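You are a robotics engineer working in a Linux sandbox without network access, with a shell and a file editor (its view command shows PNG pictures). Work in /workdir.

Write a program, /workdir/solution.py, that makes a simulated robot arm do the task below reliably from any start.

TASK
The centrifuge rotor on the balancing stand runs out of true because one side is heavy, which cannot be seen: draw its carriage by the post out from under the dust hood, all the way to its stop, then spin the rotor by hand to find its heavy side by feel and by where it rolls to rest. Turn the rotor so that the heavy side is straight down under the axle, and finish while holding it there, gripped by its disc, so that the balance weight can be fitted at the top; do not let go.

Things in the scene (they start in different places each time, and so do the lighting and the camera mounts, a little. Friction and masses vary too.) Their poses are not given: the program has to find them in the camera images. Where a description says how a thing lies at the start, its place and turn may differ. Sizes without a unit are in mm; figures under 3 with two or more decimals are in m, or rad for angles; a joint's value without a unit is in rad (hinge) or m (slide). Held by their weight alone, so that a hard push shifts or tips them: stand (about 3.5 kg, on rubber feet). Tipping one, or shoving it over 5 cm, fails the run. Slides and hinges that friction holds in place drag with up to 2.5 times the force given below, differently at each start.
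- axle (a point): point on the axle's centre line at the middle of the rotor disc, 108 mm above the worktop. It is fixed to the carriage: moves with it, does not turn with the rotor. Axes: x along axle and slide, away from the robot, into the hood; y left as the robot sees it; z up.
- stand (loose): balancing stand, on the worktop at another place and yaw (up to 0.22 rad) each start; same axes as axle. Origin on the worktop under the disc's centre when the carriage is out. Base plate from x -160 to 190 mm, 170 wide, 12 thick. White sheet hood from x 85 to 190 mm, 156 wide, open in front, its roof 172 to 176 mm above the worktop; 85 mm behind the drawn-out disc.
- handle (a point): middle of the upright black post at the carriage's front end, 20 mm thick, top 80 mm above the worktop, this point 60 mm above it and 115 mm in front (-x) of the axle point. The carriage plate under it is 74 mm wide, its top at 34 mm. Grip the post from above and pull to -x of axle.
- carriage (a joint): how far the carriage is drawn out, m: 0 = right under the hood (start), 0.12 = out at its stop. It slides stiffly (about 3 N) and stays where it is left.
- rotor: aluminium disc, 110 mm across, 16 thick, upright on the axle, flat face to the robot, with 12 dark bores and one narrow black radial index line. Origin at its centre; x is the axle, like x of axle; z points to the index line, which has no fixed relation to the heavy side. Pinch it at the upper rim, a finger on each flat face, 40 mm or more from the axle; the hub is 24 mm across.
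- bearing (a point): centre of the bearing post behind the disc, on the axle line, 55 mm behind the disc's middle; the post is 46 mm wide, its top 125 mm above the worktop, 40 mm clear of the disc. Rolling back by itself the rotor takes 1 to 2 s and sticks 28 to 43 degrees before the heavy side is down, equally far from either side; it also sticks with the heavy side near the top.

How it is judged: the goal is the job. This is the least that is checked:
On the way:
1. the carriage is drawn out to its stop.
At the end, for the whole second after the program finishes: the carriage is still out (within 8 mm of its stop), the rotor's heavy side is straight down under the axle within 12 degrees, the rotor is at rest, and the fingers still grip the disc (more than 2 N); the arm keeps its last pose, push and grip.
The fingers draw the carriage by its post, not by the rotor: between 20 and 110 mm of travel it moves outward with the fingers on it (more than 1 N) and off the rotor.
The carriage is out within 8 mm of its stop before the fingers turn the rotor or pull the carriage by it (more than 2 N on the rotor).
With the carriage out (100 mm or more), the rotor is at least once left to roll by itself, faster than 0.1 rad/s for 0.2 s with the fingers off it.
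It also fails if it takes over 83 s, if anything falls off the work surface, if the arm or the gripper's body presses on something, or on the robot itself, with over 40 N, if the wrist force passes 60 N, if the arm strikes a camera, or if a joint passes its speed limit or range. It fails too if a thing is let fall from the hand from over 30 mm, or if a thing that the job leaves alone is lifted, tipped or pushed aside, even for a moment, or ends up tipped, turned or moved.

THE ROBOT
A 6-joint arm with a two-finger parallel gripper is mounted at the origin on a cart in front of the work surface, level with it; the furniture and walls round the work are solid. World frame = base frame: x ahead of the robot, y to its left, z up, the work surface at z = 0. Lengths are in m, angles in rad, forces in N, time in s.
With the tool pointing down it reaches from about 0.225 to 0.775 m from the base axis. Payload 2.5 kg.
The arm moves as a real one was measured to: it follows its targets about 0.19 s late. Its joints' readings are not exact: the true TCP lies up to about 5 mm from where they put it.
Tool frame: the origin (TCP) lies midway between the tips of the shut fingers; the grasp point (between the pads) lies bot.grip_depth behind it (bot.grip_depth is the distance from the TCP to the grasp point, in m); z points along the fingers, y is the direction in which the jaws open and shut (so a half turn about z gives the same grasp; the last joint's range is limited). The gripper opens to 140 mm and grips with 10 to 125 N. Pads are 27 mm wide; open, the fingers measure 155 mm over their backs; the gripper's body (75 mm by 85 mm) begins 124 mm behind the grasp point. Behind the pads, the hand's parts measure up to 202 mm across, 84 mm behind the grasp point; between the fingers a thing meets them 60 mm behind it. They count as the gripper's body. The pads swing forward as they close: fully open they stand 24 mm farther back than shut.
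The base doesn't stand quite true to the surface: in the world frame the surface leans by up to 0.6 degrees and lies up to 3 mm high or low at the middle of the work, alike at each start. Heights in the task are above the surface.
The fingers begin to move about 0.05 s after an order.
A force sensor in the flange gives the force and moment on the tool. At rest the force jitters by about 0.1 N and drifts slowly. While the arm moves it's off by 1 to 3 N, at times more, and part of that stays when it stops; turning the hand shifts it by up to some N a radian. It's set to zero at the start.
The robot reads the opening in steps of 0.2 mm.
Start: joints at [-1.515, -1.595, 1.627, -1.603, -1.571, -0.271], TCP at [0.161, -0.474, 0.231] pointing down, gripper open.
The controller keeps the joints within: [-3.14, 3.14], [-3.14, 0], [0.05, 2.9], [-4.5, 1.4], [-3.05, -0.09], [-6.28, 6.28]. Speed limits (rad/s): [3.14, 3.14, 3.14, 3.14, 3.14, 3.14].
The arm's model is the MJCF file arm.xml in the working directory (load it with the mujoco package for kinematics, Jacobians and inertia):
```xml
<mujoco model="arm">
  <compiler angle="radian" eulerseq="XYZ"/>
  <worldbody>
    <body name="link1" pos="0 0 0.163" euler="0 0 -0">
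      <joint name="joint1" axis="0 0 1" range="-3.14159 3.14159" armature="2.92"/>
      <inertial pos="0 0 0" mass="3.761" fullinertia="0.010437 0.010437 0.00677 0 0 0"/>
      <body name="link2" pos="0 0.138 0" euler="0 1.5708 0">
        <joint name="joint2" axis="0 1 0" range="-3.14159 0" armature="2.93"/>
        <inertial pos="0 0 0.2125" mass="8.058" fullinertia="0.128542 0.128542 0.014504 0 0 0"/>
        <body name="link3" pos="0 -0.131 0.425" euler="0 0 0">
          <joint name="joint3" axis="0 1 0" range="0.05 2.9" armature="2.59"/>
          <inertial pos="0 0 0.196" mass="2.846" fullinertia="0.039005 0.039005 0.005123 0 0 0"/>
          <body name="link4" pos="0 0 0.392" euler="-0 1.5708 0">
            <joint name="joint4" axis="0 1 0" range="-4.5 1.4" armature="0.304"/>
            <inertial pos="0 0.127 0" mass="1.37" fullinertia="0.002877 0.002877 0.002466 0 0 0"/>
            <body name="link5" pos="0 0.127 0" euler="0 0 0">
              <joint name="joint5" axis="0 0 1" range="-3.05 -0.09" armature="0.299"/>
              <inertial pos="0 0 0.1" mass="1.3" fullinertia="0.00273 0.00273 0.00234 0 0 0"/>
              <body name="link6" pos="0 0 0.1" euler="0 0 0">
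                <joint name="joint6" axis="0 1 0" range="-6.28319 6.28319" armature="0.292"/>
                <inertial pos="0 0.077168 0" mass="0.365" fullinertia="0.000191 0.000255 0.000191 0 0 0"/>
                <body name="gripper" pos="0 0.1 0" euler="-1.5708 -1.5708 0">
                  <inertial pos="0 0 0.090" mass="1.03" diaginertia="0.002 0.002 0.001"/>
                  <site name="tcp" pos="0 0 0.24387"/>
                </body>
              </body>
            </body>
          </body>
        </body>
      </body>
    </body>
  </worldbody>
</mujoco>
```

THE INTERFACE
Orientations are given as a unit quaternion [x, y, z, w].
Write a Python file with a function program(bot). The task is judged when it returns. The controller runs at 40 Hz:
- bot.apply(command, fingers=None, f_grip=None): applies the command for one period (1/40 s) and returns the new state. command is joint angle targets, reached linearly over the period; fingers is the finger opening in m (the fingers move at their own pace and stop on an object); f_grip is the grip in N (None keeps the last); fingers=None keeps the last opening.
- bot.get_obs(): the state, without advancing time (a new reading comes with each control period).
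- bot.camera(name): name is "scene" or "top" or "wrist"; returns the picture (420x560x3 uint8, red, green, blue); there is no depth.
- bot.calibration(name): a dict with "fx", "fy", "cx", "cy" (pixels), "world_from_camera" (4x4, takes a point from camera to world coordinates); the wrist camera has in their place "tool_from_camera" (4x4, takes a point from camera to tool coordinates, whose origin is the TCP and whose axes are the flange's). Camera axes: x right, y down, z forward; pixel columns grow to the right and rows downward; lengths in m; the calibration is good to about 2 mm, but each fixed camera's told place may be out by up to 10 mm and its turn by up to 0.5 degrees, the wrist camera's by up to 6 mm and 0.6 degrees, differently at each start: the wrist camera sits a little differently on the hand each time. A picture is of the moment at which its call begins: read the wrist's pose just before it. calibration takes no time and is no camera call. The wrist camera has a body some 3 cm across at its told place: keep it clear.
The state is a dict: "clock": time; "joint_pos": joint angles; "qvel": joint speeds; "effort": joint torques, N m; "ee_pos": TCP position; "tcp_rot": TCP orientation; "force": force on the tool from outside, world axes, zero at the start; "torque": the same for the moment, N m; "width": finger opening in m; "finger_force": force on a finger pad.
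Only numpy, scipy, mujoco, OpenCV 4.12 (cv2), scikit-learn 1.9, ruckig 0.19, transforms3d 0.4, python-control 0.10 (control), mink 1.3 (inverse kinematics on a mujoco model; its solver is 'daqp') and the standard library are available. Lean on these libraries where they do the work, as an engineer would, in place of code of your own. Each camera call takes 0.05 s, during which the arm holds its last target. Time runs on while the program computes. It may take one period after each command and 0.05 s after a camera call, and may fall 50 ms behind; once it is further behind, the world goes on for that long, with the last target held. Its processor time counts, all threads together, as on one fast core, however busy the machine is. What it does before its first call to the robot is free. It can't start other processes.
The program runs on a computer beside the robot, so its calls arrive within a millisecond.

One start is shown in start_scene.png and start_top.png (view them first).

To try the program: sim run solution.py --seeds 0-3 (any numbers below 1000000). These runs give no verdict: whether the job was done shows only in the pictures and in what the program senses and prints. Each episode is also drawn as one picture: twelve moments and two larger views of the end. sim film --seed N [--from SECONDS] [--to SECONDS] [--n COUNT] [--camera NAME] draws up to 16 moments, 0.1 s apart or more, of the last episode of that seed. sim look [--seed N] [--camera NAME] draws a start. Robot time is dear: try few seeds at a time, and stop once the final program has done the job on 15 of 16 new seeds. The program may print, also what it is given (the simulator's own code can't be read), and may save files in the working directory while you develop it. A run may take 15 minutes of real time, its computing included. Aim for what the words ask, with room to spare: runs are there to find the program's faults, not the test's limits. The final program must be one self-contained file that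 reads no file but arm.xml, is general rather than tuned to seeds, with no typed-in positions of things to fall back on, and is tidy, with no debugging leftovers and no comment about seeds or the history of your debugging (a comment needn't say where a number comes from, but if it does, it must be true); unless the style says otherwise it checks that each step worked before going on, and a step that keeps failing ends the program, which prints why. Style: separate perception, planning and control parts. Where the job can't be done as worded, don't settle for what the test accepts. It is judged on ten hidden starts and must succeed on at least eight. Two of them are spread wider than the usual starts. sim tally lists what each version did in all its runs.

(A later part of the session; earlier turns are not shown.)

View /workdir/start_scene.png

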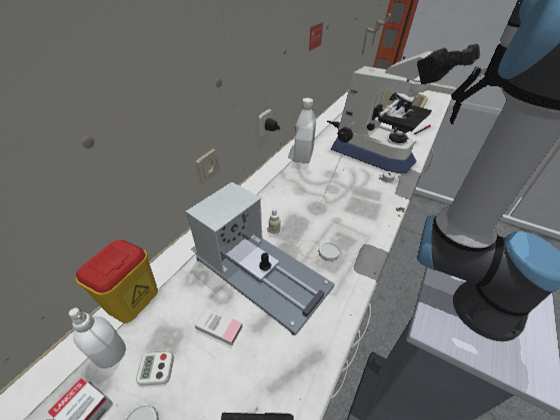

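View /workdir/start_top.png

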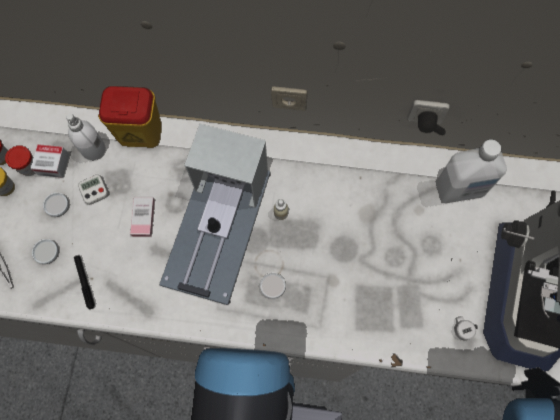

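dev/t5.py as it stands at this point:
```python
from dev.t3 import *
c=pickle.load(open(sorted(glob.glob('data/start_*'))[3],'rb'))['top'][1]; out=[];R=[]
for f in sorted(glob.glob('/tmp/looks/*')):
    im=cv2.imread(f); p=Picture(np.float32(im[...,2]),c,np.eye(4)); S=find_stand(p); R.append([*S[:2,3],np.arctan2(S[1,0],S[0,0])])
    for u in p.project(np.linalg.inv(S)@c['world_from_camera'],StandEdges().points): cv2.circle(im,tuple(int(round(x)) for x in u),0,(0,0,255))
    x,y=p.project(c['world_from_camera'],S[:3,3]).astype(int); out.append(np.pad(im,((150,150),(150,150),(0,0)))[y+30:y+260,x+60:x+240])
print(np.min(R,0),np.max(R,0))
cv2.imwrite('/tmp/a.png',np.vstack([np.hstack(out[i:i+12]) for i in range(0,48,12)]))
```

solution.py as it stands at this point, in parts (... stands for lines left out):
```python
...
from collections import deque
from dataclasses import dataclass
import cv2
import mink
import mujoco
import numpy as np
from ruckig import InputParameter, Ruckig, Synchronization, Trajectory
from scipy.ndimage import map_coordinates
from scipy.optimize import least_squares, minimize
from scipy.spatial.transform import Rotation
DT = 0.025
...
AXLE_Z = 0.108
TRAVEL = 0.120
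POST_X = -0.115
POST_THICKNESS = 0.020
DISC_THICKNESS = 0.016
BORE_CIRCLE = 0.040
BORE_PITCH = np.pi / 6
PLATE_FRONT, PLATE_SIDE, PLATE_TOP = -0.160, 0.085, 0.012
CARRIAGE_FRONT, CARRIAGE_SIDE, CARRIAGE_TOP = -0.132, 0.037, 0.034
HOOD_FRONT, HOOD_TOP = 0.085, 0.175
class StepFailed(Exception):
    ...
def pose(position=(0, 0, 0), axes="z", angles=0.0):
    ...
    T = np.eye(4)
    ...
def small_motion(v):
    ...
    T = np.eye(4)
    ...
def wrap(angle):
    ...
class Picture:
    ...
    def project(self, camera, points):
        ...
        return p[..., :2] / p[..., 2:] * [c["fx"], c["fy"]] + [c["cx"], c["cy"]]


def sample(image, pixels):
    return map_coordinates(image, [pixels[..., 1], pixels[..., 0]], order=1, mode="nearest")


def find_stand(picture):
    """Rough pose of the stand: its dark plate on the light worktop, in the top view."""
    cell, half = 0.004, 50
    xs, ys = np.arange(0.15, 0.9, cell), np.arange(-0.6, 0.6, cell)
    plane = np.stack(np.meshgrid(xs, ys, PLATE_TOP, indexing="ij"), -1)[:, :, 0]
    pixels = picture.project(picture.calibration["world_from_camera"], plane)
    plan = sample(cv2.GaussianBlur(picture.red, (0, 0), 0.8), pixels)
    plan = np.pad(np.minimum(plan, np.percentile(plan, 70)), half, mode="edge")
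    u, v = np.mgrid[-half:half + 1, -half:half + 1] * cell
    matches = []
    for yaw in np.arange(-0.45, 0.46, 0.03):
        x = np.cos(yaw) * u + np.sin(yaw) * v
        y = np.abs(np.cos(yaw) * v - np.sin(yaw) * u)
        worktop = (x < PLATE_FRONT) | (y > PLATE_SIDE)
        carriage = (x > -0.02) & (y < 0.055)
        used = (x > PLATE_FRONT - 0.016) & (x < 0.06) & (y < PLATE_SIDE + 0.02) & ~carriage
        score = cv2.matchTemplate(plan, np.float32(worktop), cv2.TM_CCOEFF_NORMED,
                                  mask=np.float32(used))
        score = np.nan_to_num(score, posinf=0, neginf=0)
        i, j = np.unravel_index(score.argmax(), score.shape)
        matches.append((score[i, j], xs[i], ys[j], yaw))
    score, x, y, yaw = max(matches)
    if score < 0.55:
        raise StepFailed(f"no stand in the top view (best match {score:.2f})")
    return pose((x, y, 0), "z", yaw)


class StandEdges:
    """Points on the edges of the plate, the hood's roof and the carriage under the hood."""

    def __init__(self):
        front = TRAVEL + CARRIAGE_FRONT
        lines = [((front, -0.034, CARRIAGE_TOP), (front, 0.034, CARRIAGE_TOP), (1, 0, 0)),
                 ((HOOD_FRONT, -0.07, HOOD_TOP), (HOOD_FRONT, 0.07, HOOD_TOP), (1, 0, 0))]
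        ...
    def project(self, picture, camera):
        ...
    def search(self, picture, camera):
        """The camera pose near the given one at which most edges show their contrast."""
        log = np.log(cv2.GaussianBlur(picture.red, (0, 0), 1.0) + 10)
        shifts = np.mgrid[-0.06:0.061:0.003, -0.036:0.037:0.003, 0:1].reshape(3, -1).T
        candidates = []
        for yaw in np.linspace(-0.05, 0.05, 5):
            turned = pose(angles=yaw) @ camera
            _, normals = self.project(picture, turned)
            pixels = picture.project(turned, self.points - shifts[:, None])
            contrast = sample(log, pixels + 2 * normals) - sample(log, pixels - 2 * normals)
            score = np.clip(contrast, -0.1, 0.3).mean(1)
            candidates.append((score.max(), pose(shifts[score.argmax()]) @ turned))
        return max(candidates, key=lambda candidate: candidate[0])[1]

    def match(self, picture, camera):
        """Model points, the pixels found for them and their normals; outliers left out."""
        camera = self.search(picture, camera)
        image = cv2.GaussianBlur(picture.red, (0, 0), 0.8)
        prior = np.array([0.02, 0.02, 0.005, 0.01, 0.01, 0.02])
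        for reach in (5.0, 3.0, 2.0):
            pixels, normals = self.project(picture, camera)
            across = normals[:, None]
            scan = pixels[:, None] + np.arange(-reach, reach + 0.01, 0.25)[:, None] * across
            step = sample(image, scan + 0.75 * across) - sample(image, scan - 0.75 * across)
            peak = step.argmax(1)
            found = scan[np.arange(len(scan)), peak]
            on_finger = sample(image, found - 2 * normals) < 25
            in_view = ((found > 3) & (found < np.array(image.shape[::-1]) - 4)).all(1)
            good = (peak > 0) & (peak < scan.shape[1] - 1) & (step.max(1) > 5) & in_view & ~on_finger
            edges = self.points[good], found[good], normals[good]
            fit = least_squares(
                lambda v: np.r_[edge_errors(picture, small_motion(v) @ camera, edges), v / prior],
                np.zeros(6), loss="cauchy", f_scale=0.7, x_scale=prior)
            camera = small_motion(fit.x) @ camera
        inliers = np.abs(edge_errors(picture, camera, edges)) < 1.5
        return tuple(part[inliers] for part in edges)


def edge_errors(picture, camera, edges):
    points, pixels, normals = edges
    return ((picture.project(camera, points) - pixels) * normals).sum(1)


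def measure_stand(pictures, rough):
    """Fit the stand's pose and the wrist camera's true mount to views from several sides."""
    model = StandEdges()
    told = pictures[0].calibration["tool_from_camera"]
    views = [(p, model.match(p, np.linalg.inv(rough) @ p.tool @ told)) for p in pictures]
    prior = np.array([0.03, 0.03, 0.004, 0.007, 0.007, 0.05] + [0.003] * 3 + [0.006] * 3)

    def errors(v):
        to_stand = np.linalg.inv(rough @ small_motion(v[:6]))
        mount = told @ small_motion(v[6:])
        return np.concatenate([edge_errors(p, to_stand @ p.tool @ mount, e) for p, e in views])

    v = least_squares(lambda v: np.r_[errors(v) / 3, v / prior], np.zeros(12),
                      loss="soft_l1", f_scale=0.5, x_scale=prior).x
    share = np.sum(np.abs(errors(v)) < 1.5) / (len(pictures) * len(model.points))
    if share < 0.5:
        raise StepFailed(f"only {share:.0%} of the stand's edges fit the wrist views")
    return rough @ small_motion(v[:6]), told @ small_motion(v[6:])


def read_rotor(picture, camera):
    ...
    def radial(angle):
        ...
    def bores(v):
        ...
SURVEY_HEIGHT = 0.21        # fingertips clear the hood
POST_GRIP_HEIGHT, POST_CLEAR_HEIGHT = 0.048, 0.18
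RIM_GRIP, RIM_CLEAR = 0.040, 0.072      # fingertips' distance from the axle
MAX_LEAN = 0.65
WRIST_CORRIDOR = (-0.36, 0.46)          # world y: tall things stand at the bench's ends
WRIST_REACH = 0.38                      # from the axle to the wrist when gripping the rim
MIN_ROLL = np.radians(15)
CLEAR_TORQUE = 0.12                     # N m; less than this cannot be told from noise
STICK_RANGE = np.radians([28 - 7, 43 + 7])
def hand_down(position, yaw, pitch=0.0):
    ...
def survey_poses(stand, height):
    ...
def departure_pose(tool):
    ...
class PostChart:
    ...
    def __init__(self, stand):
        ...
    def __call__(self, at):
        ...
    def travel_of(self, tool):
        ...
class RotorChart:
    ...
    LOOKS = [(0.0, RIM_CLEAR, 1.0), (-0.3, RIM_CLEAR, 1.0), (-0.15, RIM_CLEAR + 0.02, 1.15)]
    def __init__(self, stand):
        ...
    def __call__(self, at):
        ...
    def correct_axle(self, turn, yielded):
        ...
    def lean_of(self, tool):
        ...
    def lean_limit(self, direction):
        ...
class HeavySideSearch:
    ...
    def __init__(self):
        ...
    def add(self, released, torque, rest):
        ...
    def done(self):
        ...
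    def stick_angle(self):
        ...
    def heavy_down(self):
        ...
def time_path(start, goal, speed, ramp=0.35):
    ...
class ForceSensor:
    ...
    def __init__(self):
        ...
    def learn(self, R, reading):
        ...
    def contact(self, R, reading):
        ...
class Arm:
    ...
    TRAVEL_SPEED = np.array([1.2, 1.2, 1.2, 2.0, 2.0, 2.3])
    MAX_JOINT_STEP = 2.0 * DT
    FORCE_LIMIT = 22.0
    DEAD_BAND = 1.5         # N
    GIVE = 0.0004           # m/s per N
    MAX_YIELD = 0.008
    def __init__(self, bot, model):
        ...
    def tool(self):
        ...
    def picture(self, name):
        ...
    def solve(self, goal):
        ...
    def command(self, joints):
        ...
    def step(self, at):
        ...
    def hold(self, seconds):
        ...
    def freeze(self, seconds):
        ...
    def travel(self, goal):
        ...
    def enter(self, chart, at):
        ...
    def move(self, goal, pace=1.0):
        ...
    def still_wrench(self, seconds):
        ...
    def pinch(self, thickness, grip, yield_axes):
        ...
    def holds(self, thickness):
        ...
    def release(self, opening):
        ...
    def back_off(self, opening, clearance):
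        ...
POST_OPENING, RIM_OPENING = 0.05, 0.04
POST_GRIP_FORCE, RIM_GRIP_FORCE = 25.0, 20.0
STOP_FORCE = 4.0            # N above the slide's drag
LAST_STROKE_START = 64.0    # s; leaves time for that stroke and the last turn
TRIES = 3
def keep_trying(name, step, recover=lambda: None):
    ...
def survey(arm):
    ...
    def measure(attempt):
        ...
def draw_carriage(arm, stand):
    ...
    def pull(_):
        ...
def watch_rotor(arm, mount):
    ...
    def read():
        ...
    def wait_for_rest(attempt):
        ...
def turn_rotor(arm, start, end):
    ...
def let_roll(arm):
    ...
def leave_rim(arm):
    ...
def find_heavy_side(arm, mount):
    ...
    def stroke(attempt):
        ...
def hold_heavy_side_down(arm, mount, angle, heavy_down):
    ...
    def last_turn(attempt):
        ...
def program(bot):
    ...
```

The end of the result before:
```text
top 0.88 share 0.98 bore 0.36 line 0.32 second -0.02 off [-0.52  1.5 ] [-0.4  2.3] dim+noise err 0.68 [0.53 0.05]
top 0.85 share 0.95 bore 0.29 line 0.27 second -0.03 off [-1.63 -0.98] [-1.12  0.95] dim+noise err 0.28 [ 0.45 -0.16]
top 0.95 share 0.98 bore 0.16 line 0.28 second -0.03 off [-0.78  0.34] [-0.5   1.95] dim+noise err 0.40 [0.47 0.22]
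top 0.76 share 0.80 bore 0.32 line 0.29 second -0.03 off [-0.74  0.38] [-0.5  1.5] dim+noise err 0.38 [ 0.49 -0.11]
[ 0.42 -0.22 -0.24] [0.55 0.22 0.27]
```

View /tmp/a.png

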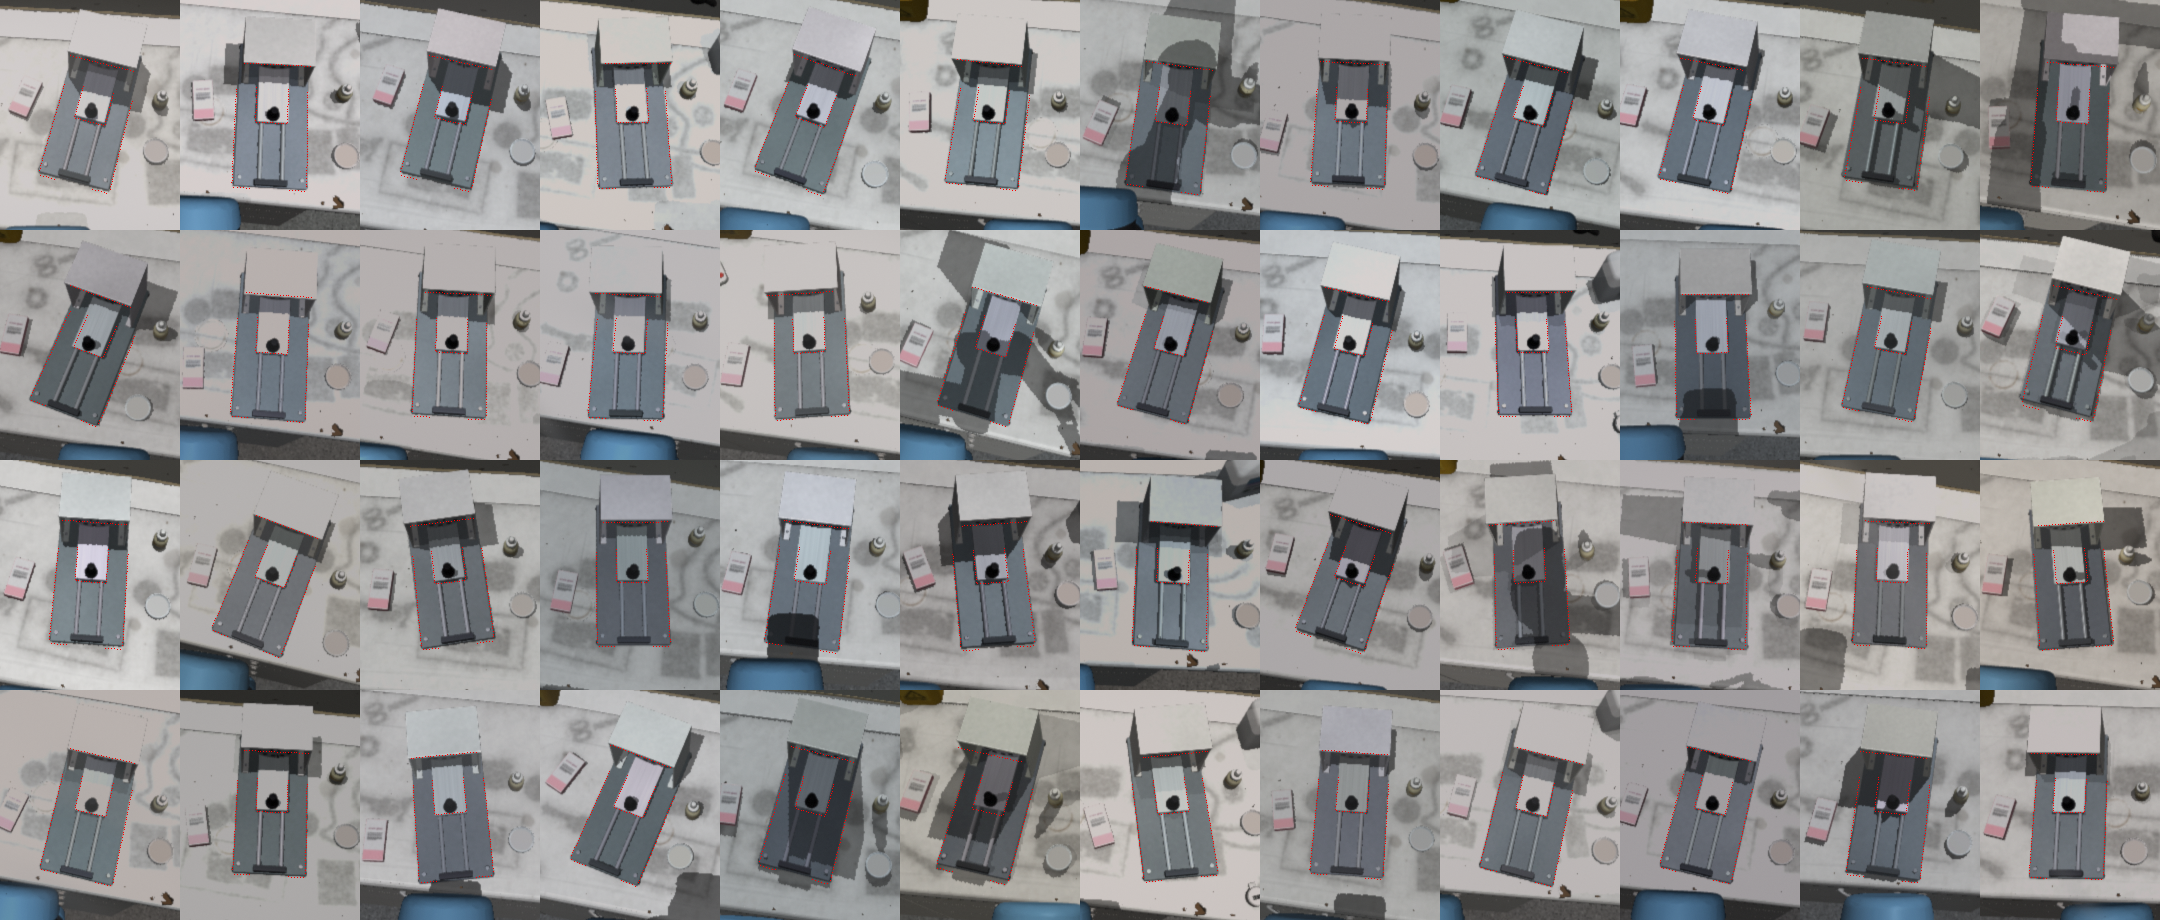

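```bash
cd /workdir; cat > dev/t6.py <<'E'
import sys,types; from dev.t3 import *
src=open('solution.py').read().replace("        i, j = np.unravel_index(score.argmax(), score.shape)\n","        i, j = np.unravel_index(score.argmax(), score.shape); M.append(score)\n")
m=types.ModuleType('m'); sys.modules['m']=m; m.M=[]; exec(src,m.__dict__)
c=pickle.load(open(sorted(glob.glob('data/start_*'))[3],'rb'))['top'][1]; R=[]
for f in sorted(glob.glob('/tmp/looks/*')):
    im=cv2.imread(f); m.M.clear(); S=m.find_stand(Picture(np.float32(im[...,2]),c,np.eye(4))); s=np.max(m.M,0); b=s.max(); i,j=np.unravel_index(s.argmax(),s.shape); s[max(i-25,0):i+25,max(j-12,0):j+12]=0
    i,j=np.unravel_index(s.argmax(),s.shape); R.append((round(float(b),2),round(float(s.max()),2),f[-7:-4],S[:2,3].round(2).tolist(),(round(.15+i*.004,2),round(-.6+j*.004,2))))
for r in sorted(R)[:10]: print(r)
print(sorted(R,key=lambda r:r[3][1])[:3],sorted(R,key=lambda r:r[3][0])[:3])
E
dev/py dev/t6.py
```

```text
(0.67, 0.55, '128', [0.45, 0.0], (np.float64(0.57), np.float64(-0.56)))
(0.7, 0.46, '106', [0.43, -0.06], (np.float64(0.58), np.float64(-0.11)))
(0.7, 0.55, '111', [0.45, -0.12], (np.float64(0.45), np.float64(-0.05)))
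(0.71, 0.51, '123', [0.55, -0.1], (np.float64(0.16), np.float64(-0.47)))
(0.72, 0.52, '129', [0.49, -0.14], (np.float64(0.51), np.float64(-0.56)))
(0.74, 0.54, '140', [0.51, -0.0], (np.float64(0.61), np.float64(-0.01)))
(0.74, 0.55, '146', [0.43, 0.05], (np.float64(0.5), np.float64(-0.26)))
(0.74, 0.58, '132', [0.47, 0.15], (np.float64(0.57), np.float64(0.18)))
(0.75, 0.56, '141', [0.42, 0.22], (np.float64(0.52), np.float64(0.22)))
(0.76, 0.56, '117', [0.44, -0.03], (np.float64(0.15), np.float64(-0.51)))
[(0.84, 0.52, '130', [0.49, -0.22], (np.float64(0.59), np.float64(-0.55))), (0.87, 0.52, '120', [0.55, -0.18], (np.float64(0.56), np.float64(-0.55))), (0.89, 0.52, '142', [0.47, -0.18], (np.float64(0.51), np.float64(-0.55)))] [(0.89, 0.57, '115', [0.42, 0.1], (np.float64(0.49), np.float64(-0.57))), (0.75, 0.56, '141', [0.42, 0.22], (np.float64(0.52), np.float64(0.22))), (0.7, 0.46, '106', [0.43, -0.06], (np.float64(0.58), np.float64(-0.11)))]
```

```bash
cd /workdir; cat > /tmp/ed.py <<'E'
s=open('solution.py').read()
def rep(a,b):
    global s
    assert s.count(a)==1,a
    s=s.replace(a,b)
rep('''def find_stand(picture):
    """Rough pose of the stand: its dark plate on the light worktop, in the top view."""
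''','''def plate_candidates(picture, count=4):
    """The poses at which the top view looks most like the dark plate on the light worktop."""
''')
rep('''    matches = []
    for yaw in np.arange(-0.45, 0.46, 0.03):
''','''    yaws, scores = np.arange(-0.45, 0.46, 0.03), []
    for yaw in yaws:
''')
a=s.index("        score = cv2.matchTemplate"); b=s.index("class StandEdges")
s=s[:a]+'''        scores.append(cv2.matchTemplate(plan, np.float32(worktop), cv2.TM_CCOEFF_NORMED,
                                        mask=np.float32(used)))
    scores = np.nan_to_num(scores, posinf=0, neginf=0)
    for _ in range(count):
        k, i, j = np.unravel_index(scores.argmax(), scores.shape)
        yield pose((xs[i], ys[j], 0), "z", yaws[k])
        scores[:, max(i - 14, 0):i + 15, max(j - 9, 0):j + 10] = -1


'''+s[b:]
rep('''        """The camera pose near the given one at which most edges show their contrast."""''','''        """Score (1 at best) and the nearby camera pose at which most edges show contrast."""''')
rep("score = np.clip(contrast, -0.1, 0.3).mean(1)","score = np.clip(contrast / 0.3, -0.3, 1).mean(1)")
rep("candidate[0])[1]","candidate[0])")
rep("        camera = self.search(picture, camera)","        _, camera = self.search(picture, camera)")
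rep('''def measure_stand(pictures''','''def find_stand(picture):
    """Rough pose of the stand from the top view: the candidate whose edges fit best."""
    camera = picture.calibration["world_from_camera"]
    model = StandEdges()
    fits = [model.search(picture, np.linalg.inv(stand) @ camera)
            for stand in plate_candidates(picture)]
    score, camera_in_stand = max(fits, key=lambda fit: fit[0])
    if score < 0.55:
        raise StepFailed(f"no stand in the top view (best match {score:.2f})")
    return camera @ np.linalg.inv(camera_in_stand)


def measure_stand(pictures''')
open('solution.py','w').write(s)
E
python /tmp/ed.py
cat > dev/t6.py <<'E'
from dev.t3 import *
c=pickle.load(open(sorted(glob.glob('data/start_*'))[3],'rb'))['top'][1]; R=[]; m=StandEdges(); C=c['world_from_camera']
for f in sorted(glob.glob('/tmp/looks/*')):
    p=Picture(np.float32(cv2.imread(f)[...,2]),c,np.eye(4)); t=time.process_time()
    F=[(lambda r:(r[0],(C@np.linalg.inv(r[1]))[:2,3],S[:2,3]))(m.search(p,np.linalg.inv(S)@C)) for S in plate_candidates(p)]
    far=[x[0] for x in F if np.linalg.norm(x[1]-F[0][1])>.02]
    R.append((round(float(F[0][0]),2),round(float(max(far)),2),f[-7:-4],((F[0][1]-F[0][2])*1e3).round().tolist(),round(time.process_time()-t,1)))
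for r in sorted(R)[:8]: print(r)
print(max(r[1] for r in R),np.abs([r[3] for r in R]).max(0))
E
dev/py dev/t6.py; dev/py dev/t3.py
```

```text
(0.81, 0.36, '106', [-0.0, 0.0], 1.0)
(0.86, 0.47, '129', [6.0, 1.0], 0.9)
(0.88, 0.32, '141', [12.0, -4.0], 0.9)
(0.88, 0.4, '123', [9.0, 2.0], 1.4)
(0.88, 0.46, '133', [0.0, -3.0], 0.9)
(0.89, 0.14, '126', [6.0, 2.0], 1.1)
(0.89, 0.44, '100', [6.0, 2.0], 0.9)
(0.9, 0.62, '132', [2.0, 4.0], 0.8)
0.63 [12.  4.]
[526.29  49.8    2.36] [   2.7    -3.44 -210.57] [ 5.37 -2.69  0.25] 2.0408118799999997
[526.53  50.12   0.98] [   1.25   -4.   -199.81] [ 5.68 -1.85  1.57] 2.7368838579999997
[ 487.49 -111.29   -2.51] [   0.9    -1.3  -205.32] [ 6.55 -4.18  1.25] 2.13353038
[ 487.82 -110.78   -1.68] [   0.48   -2.82 -198.43] [ 6.35 -1.6  -0.11] 2.6153086010000006
[438.89  71.2    0.24] [  3.77  -5.88 -96.62] [-1.73 -2.7  -2.07] 1.8310409810000001
[438.93  71.41  -1.2 ] [  2.96  -6.24 -89.22] [-1.99 -1.65 -0.8 ] 2.3192779519999993
```

```bash
cd /workdir; dev/go 106,130,141 dev/after.py; sed -i 's/    if score < 0.55:/    if score < 0.55:/' dev/margins.py; dev/py dev/margins.py | tail -3; dev/py dev/plot.py -1
```

View /tmp/b.png

```text
seed 106: ran (53.38 s, 1.28 s of it while the program computed)
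  peaks (forces smoothed over 0.04 s; joint_speed as a share of its limit): {'wrist_N': 13.0, 'joint_speed': 0.72}
  printed:
    carriage drawn 120.6 mm to its stop
    let go at 146.9 deg, felt +0.05 N m, at rest at -166.5 deg
    let go at -92.1 deg, felt -0.13 N m, at rest at -93.5 deg
    let go at -19.1 deg, felt -0.17 N m, at rest at -93.5 deg
    heavy side down at -130.0 deg; it sticks 36.5 deg to either side
    holding the heavy side down, gripping with 24 N
    END t=48.3 axle corr [  0.   -0.3 107.8]
    CHECK final error deg -0.1
seed 130: ran (51.24 s, 1.04 s of it while the program computed)
  peaks (forces smoothed over 0.04 s; joint_speed as a share of its limit): {'wrist_N': 14.05, 'joint_speed': 0.72}
  printed:
    carriage drawn 120.6 mm to its stop
    let go at -126.1 deg, felt +0.02 N m, at rest at -56.5 deg
    let go at 0.8 deg, felt -0.13 N m, at rest at 0.5 deg
    let go at 57.9 deg, felt -0.13 N m, at rest at 25.0 deg
    heavy side down at -15.8 deg; it sticks 40.7 deg to either side
    holding the heavy side down, gripping with 25 N
    END t=46.1 axle corr [-0.000e+00 -1.000e-01  1.095e+02]
    CHECK final error deg 0.8
seed 141: ran (53.97 s, 1.09 s of it while the program computed)
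  peaks (forces smoothed over 0.04 s; joint_speed as a share of its limit): {'wrist_N': 13.39, 'joint_speed': 0.71}
  printed:
    carriage drawn 120.5 mm to its stop
    let go at -67.3 deg, felt +0.08 N m, at rest at 0.9 deg
    let go at 75.3 deg, felt -0.10 N m, at rest at 72.0 deg
    let go at 146.4 deg, felt -0.27 N m, at rest at 71.9 deg
    heavy side down at 36.4 deg; it sticks 35.5 deg to either side
    holding the heavy side down, gripping with 23 N
    END t=48.8 axle corr [  0.   -2.8 107.3]
    CHECK final error deg 0.1
seed 106 drawn, picture: /workdir/pics/film_23_106.png
seed 130 drawn, picture: /workdir/pics/film_23_130.png
seed 141 drawn, picture: /workdir/pics/film_23_141.png
3 run
top 0.98 share 0.98 bore 0.40 line 0.35 second -0.04 off [-0.86  0.03] [-0.6   0.94] dim+noise err 0.50 [0.48 0.21]
top 0.97 share 0.97 bore 0.29 line 0.43 second -0.04 off [-1.03  1.  ] [-0.71  1.29] dim+noise err 0.65 [ 0.46 -0.23]
top 0.88 share 0.97 bore 0.21 line 0.18 second -0.03 off [-1.27  0.55] [-1.06  1.01] dim+noise err 0.34 [ 0.44 -0.08]
```

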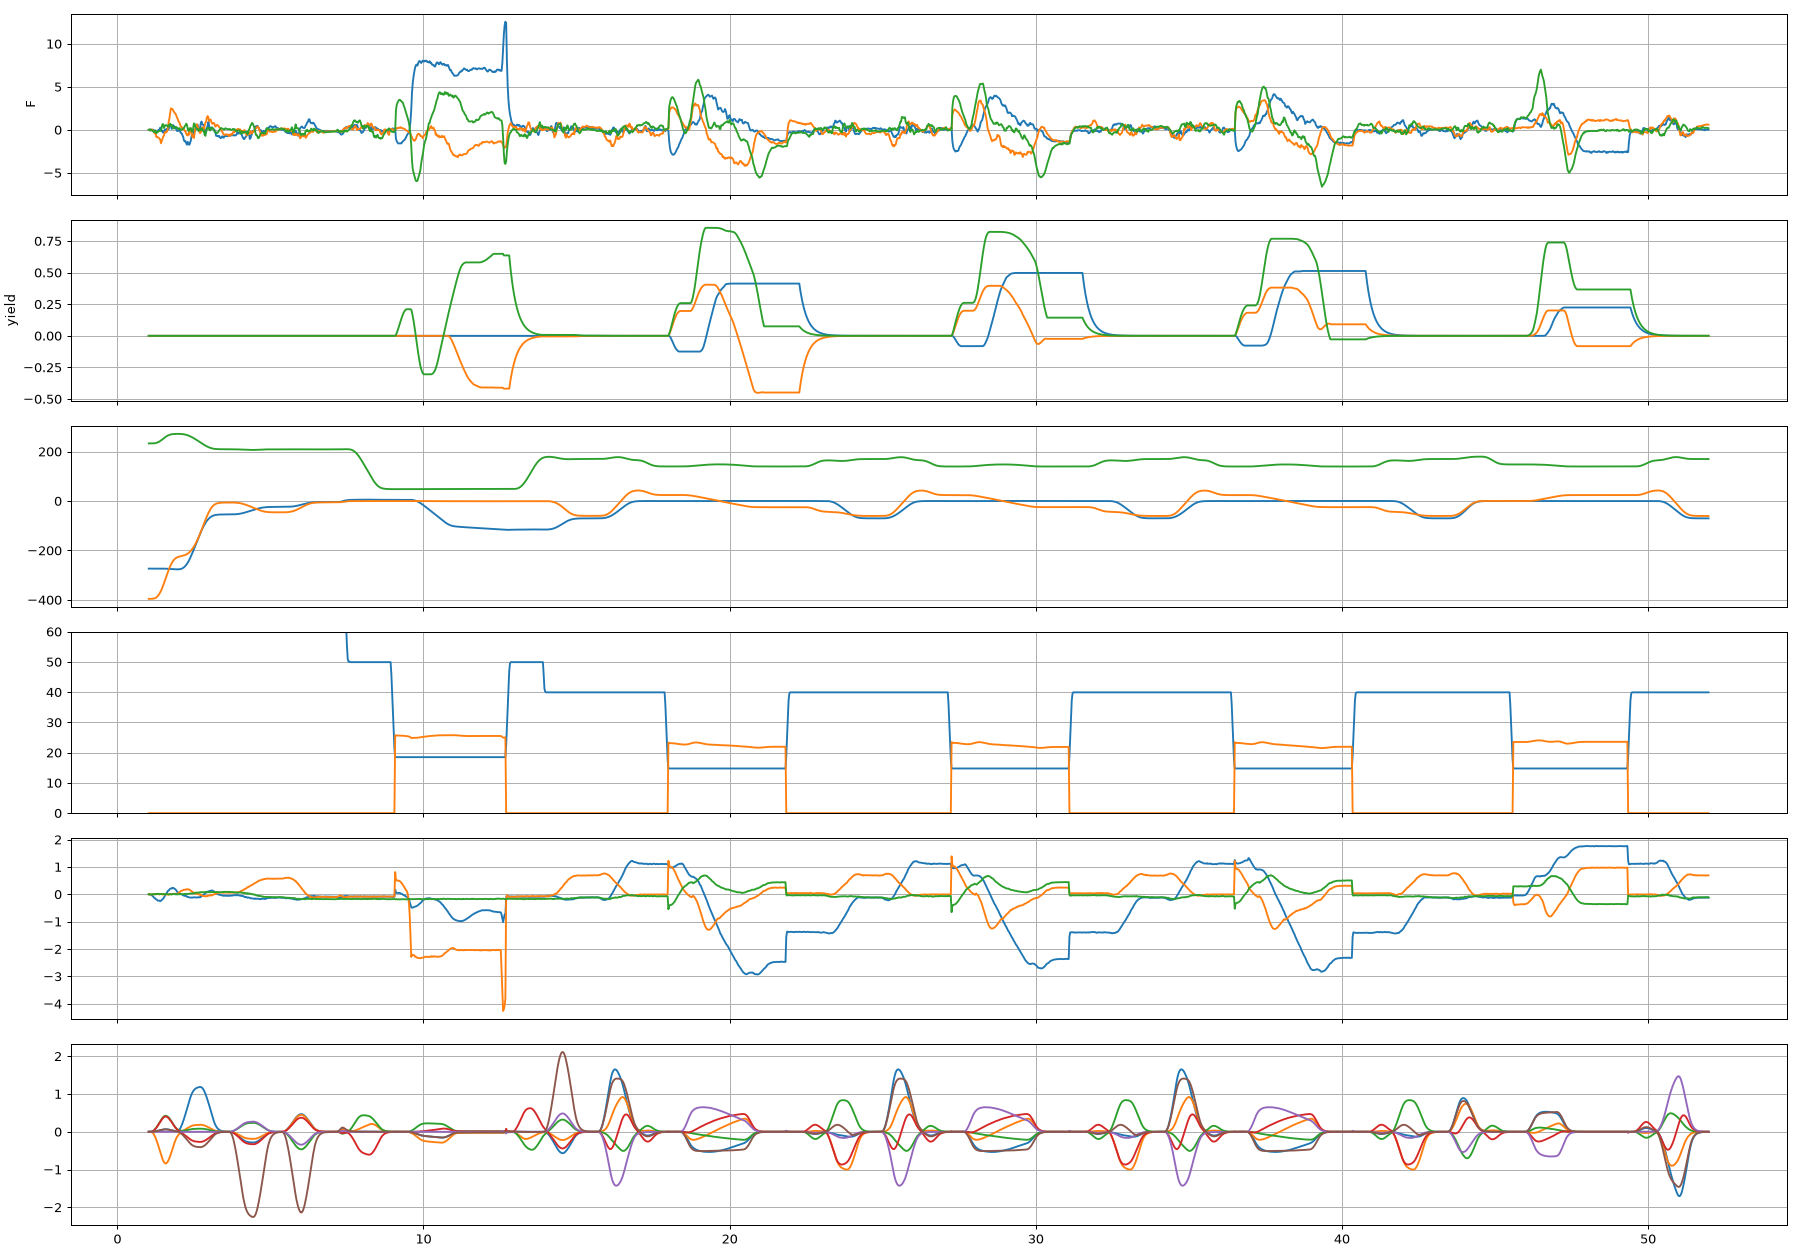

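View /workdir/pics/film_23_130.png

```bash
cd /workdir; cat > dev/t7.py <<'E'
from dev.t3 import *
import itertools
m=mujoco.MjModel.from_xml_path('arm.xml')
class B:
    def __init__(s): s.q=np.array([-1.515,-1.595,1.627,-1.603,-1.571,-0.271]); s.k=mink.Configuration(m); s.Q=[]; s.Y=[]
    def get_obs(s):
        s.k.update(s.q); T=s.k.get_transform_frame_to_world('tcp','site').as_matrix(); s.Y.append(s.k.data.xpos[4:].copy())
        return dict(joint_pos=s.q,ee_pos=T[:3,3],tcp_rot=Rotation.from_matrix(T[:3,:3]).as_quat(),force=np.zeros(3),width=.14)
    def apply(s,q,*a): s.q=q; s.Q.append(q); return s.get_obs()
for x,y,yaw in itertools.product((.40,.59),(-.29,0,.3),(-.33,.33)):
    b=B(); a=Arm(b,m); S=pose((x,y,0),'z',yaw); a.travel(departure_pose(a.tool)); n=len(b.Y)
    try:
        for v in survey_poses(S,.21): a.travel(v)
        a.enter(PostChart(S),(0,.21)); a.move((0,.048)); a.move((.13,.048)); a.move((.12,.18)); c=RotorChart(S); a.enter(c,c.LOOKS[0])
        for g in [(c.lean_limit(-1),.072,0),(c.lean_limit(-1),.04,0),(c.lean_limit(1),.04,0),(c.lean_limit(1),.072,0)]+c.LOOKS: a.move(g)
    except StepFailed as e: print(e)
    Q=np.array(b.Q); Y=np.array(b.Y[n:]); print(x,y,yaw,Q.min(0),Q.max(0),'v',(np.abs(np.diff(Q,axis=0)).max()/DT).round(2),'y',Y[...,1].min().round(2),Y[...,1].max().round(2))
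E
dev/py dev/t7.py
cat > dev/faults.py <<'E'

N={}
def once(k,n=1):
    N[k]=N.get(k,0)+1; return N[k]==n
_p=Arm.pinch
def pinch(s,th,*a,**k):
    _p(s,th,*a,**k)
    if th==POST_THICKNESS and once('post'): s.move((0.05,POST_GRIP_HEIGHT)); raise StepFailed('injected')
    if th==DISC_THICKNESS and once('disc',2): raise StepFailed('injected')
Arm.pinch=pinch
_r=read_rotor
def read_rotor(*a):
    r=_r(*a); N['r']=N.get('r',0)+1
    if N['r']<3: print('read',np.degrees(r)); raise StepFailed('injected')
    if N['r']==3: print('read',np.degrees(r))
    return r
E
dev/go 3 "dev/after.py dev/faults.py"
```

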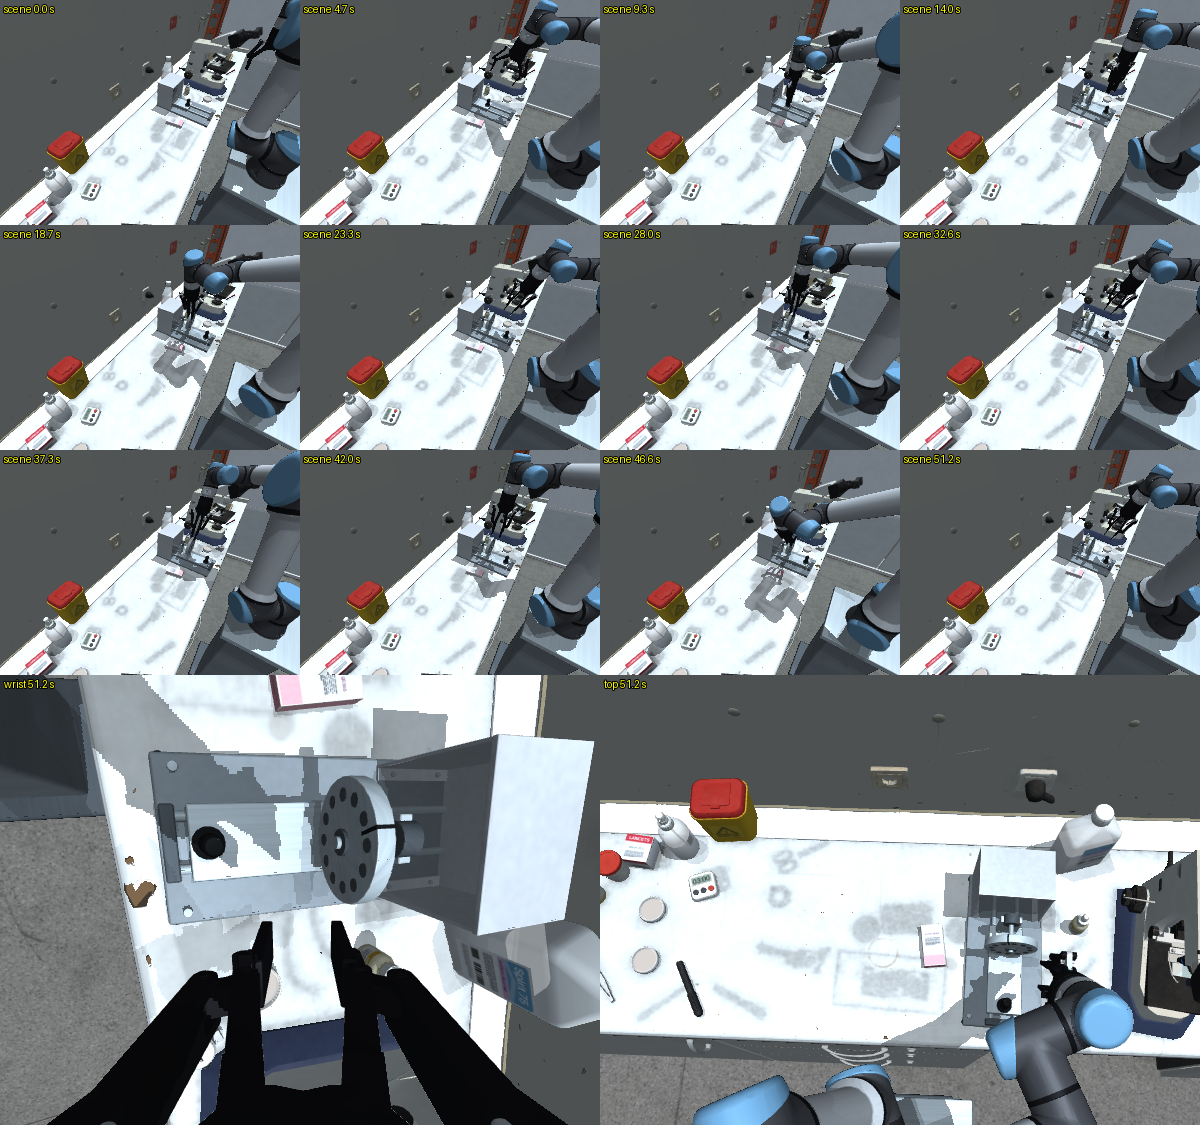

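```text
0.4 -0.29 -0.33 [-1.51 -2.1   1.63 -2.24 -2.22 -3.9 ] [-0.39 -1.48  2.3  -1.41 -1.28 -0.24] v 2.3 y -0.36 -0.01
0.4 -0.29 0.33 [-1.51 -1.99  1.57 -2.7  -1.95 -4.65] [-0.59 -1.44  2.41 -1.41 -1.15 -0.24] v 2.3 y -0.41 -0.0
0.4 0 -0.33 [-1.51 -2.47  1.63 -2.08 -2.13 -3.16] [ 0.21 -1.45  2.46 -1.38 -1.05 -0.01] v 2.3 y -0.3 0.24
0.4 0 0.33 [-1.51 -2.46  1.63 -2.09 -2.22 -4.1 ] [ 0.3  -1.44  2.46 -1.22 -1.2  -0.24] v 2.3 y -0.3 0.24
0.4 0.3 -0.33 [-1.51 -2.05  1.3  -2.12 -2.02 -2.45] [ 0.76 -1.2   2.35 -1.32 -0.92  0.77] v 2.3 y -0.3 0.47
0.4 0.3 0.33 [-1.51 -2.1   1.58 -2.13 -1.98 -3.1 ] [ 0.7  -1.38  2.27 -1.41 -0.99  0.05] v 2.3 y -0.3 0.47
0.59 -0.29 -0.33 [-1.51 -1.99  1.2  -2.36 -2.22 -3.55] [-0.28 -1.11  1.97 -1.41 -1.38 -0.24] v 2.3 y -0.38 -0.02
0.59 -0.29 0.33 [-1.51 -1.99  1.05 -2.61 -2.05 -4.32] [-0.37 -1.05  1.94 -1.41 -1.21 -0.24] v 2.3 y -0.41 -0.02
0.59 0 -0.33 [-1.51 -1.99  1.18 -2.23 -2.15 -3.04] [ 0.15 -1.03  2.11 -1.38 -0.96  0.11] v 2.3 y -0.3 0.24
0.59 0 0.33 [-1.51 -1.99  1.11 -2.36 -2.21 -3.84] [ 0.2  -1.02  2.12 -1.14 -1.16 -0.24] v 2.3 y -0.3 0.24
0.59 0.3 -0.33 [-1.51 -1.99  0.64 -2.24 -2.03 -2.55] [ 0.54 -0.78  1.93 -1.11 -0.93  0.64] v 2.3 y -0.3 0.47
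0.59 0.3 0.33 [-1.51 -1.99  1.17 -2.29 -2.   -3.22] [ 0.53 -1.07  1.96 -1.41 -0.98 -0.07] v 2.3 y -0.3 0.47
seed 3: ran (64.54 s, 1.09 s of it while the program computed)
  peaks (forces smoothed over 0.04 s; joint_speed as a share of its limit): {'wrist_N': 13.26, 'joint_speed': 0.72}
  printed:
    drawing the carriage: injected
    carriage drawn 119.3 mm to its stop
    read 136.42937108742555
    reading the rotor: injected
    read 136.43677379304953
    reading the rotor: injected
    read 136.43304764732062
    let go at -149.1 deg, felt -0.04 N m, at rest at -58.6 deg
    turning the rotor: injected
    let go at 16.0 deg, felt -0.07 N m, at rest at 10.2 deg
    let go at 84.7 deg, felt -0.19 N m, at rest at 10.3 deg
    heavy side down at -24.2 deg; it sticks 34.4 deg to either side
    holding the heavy side down, gripping with 23 N
    END t=59.4 axle corr [  0.   -0.3 108.3]
    CHECK final error deg 0.2
seed 3 drawn, picture: /workdir/pics/film_24_3.png
1 run
```

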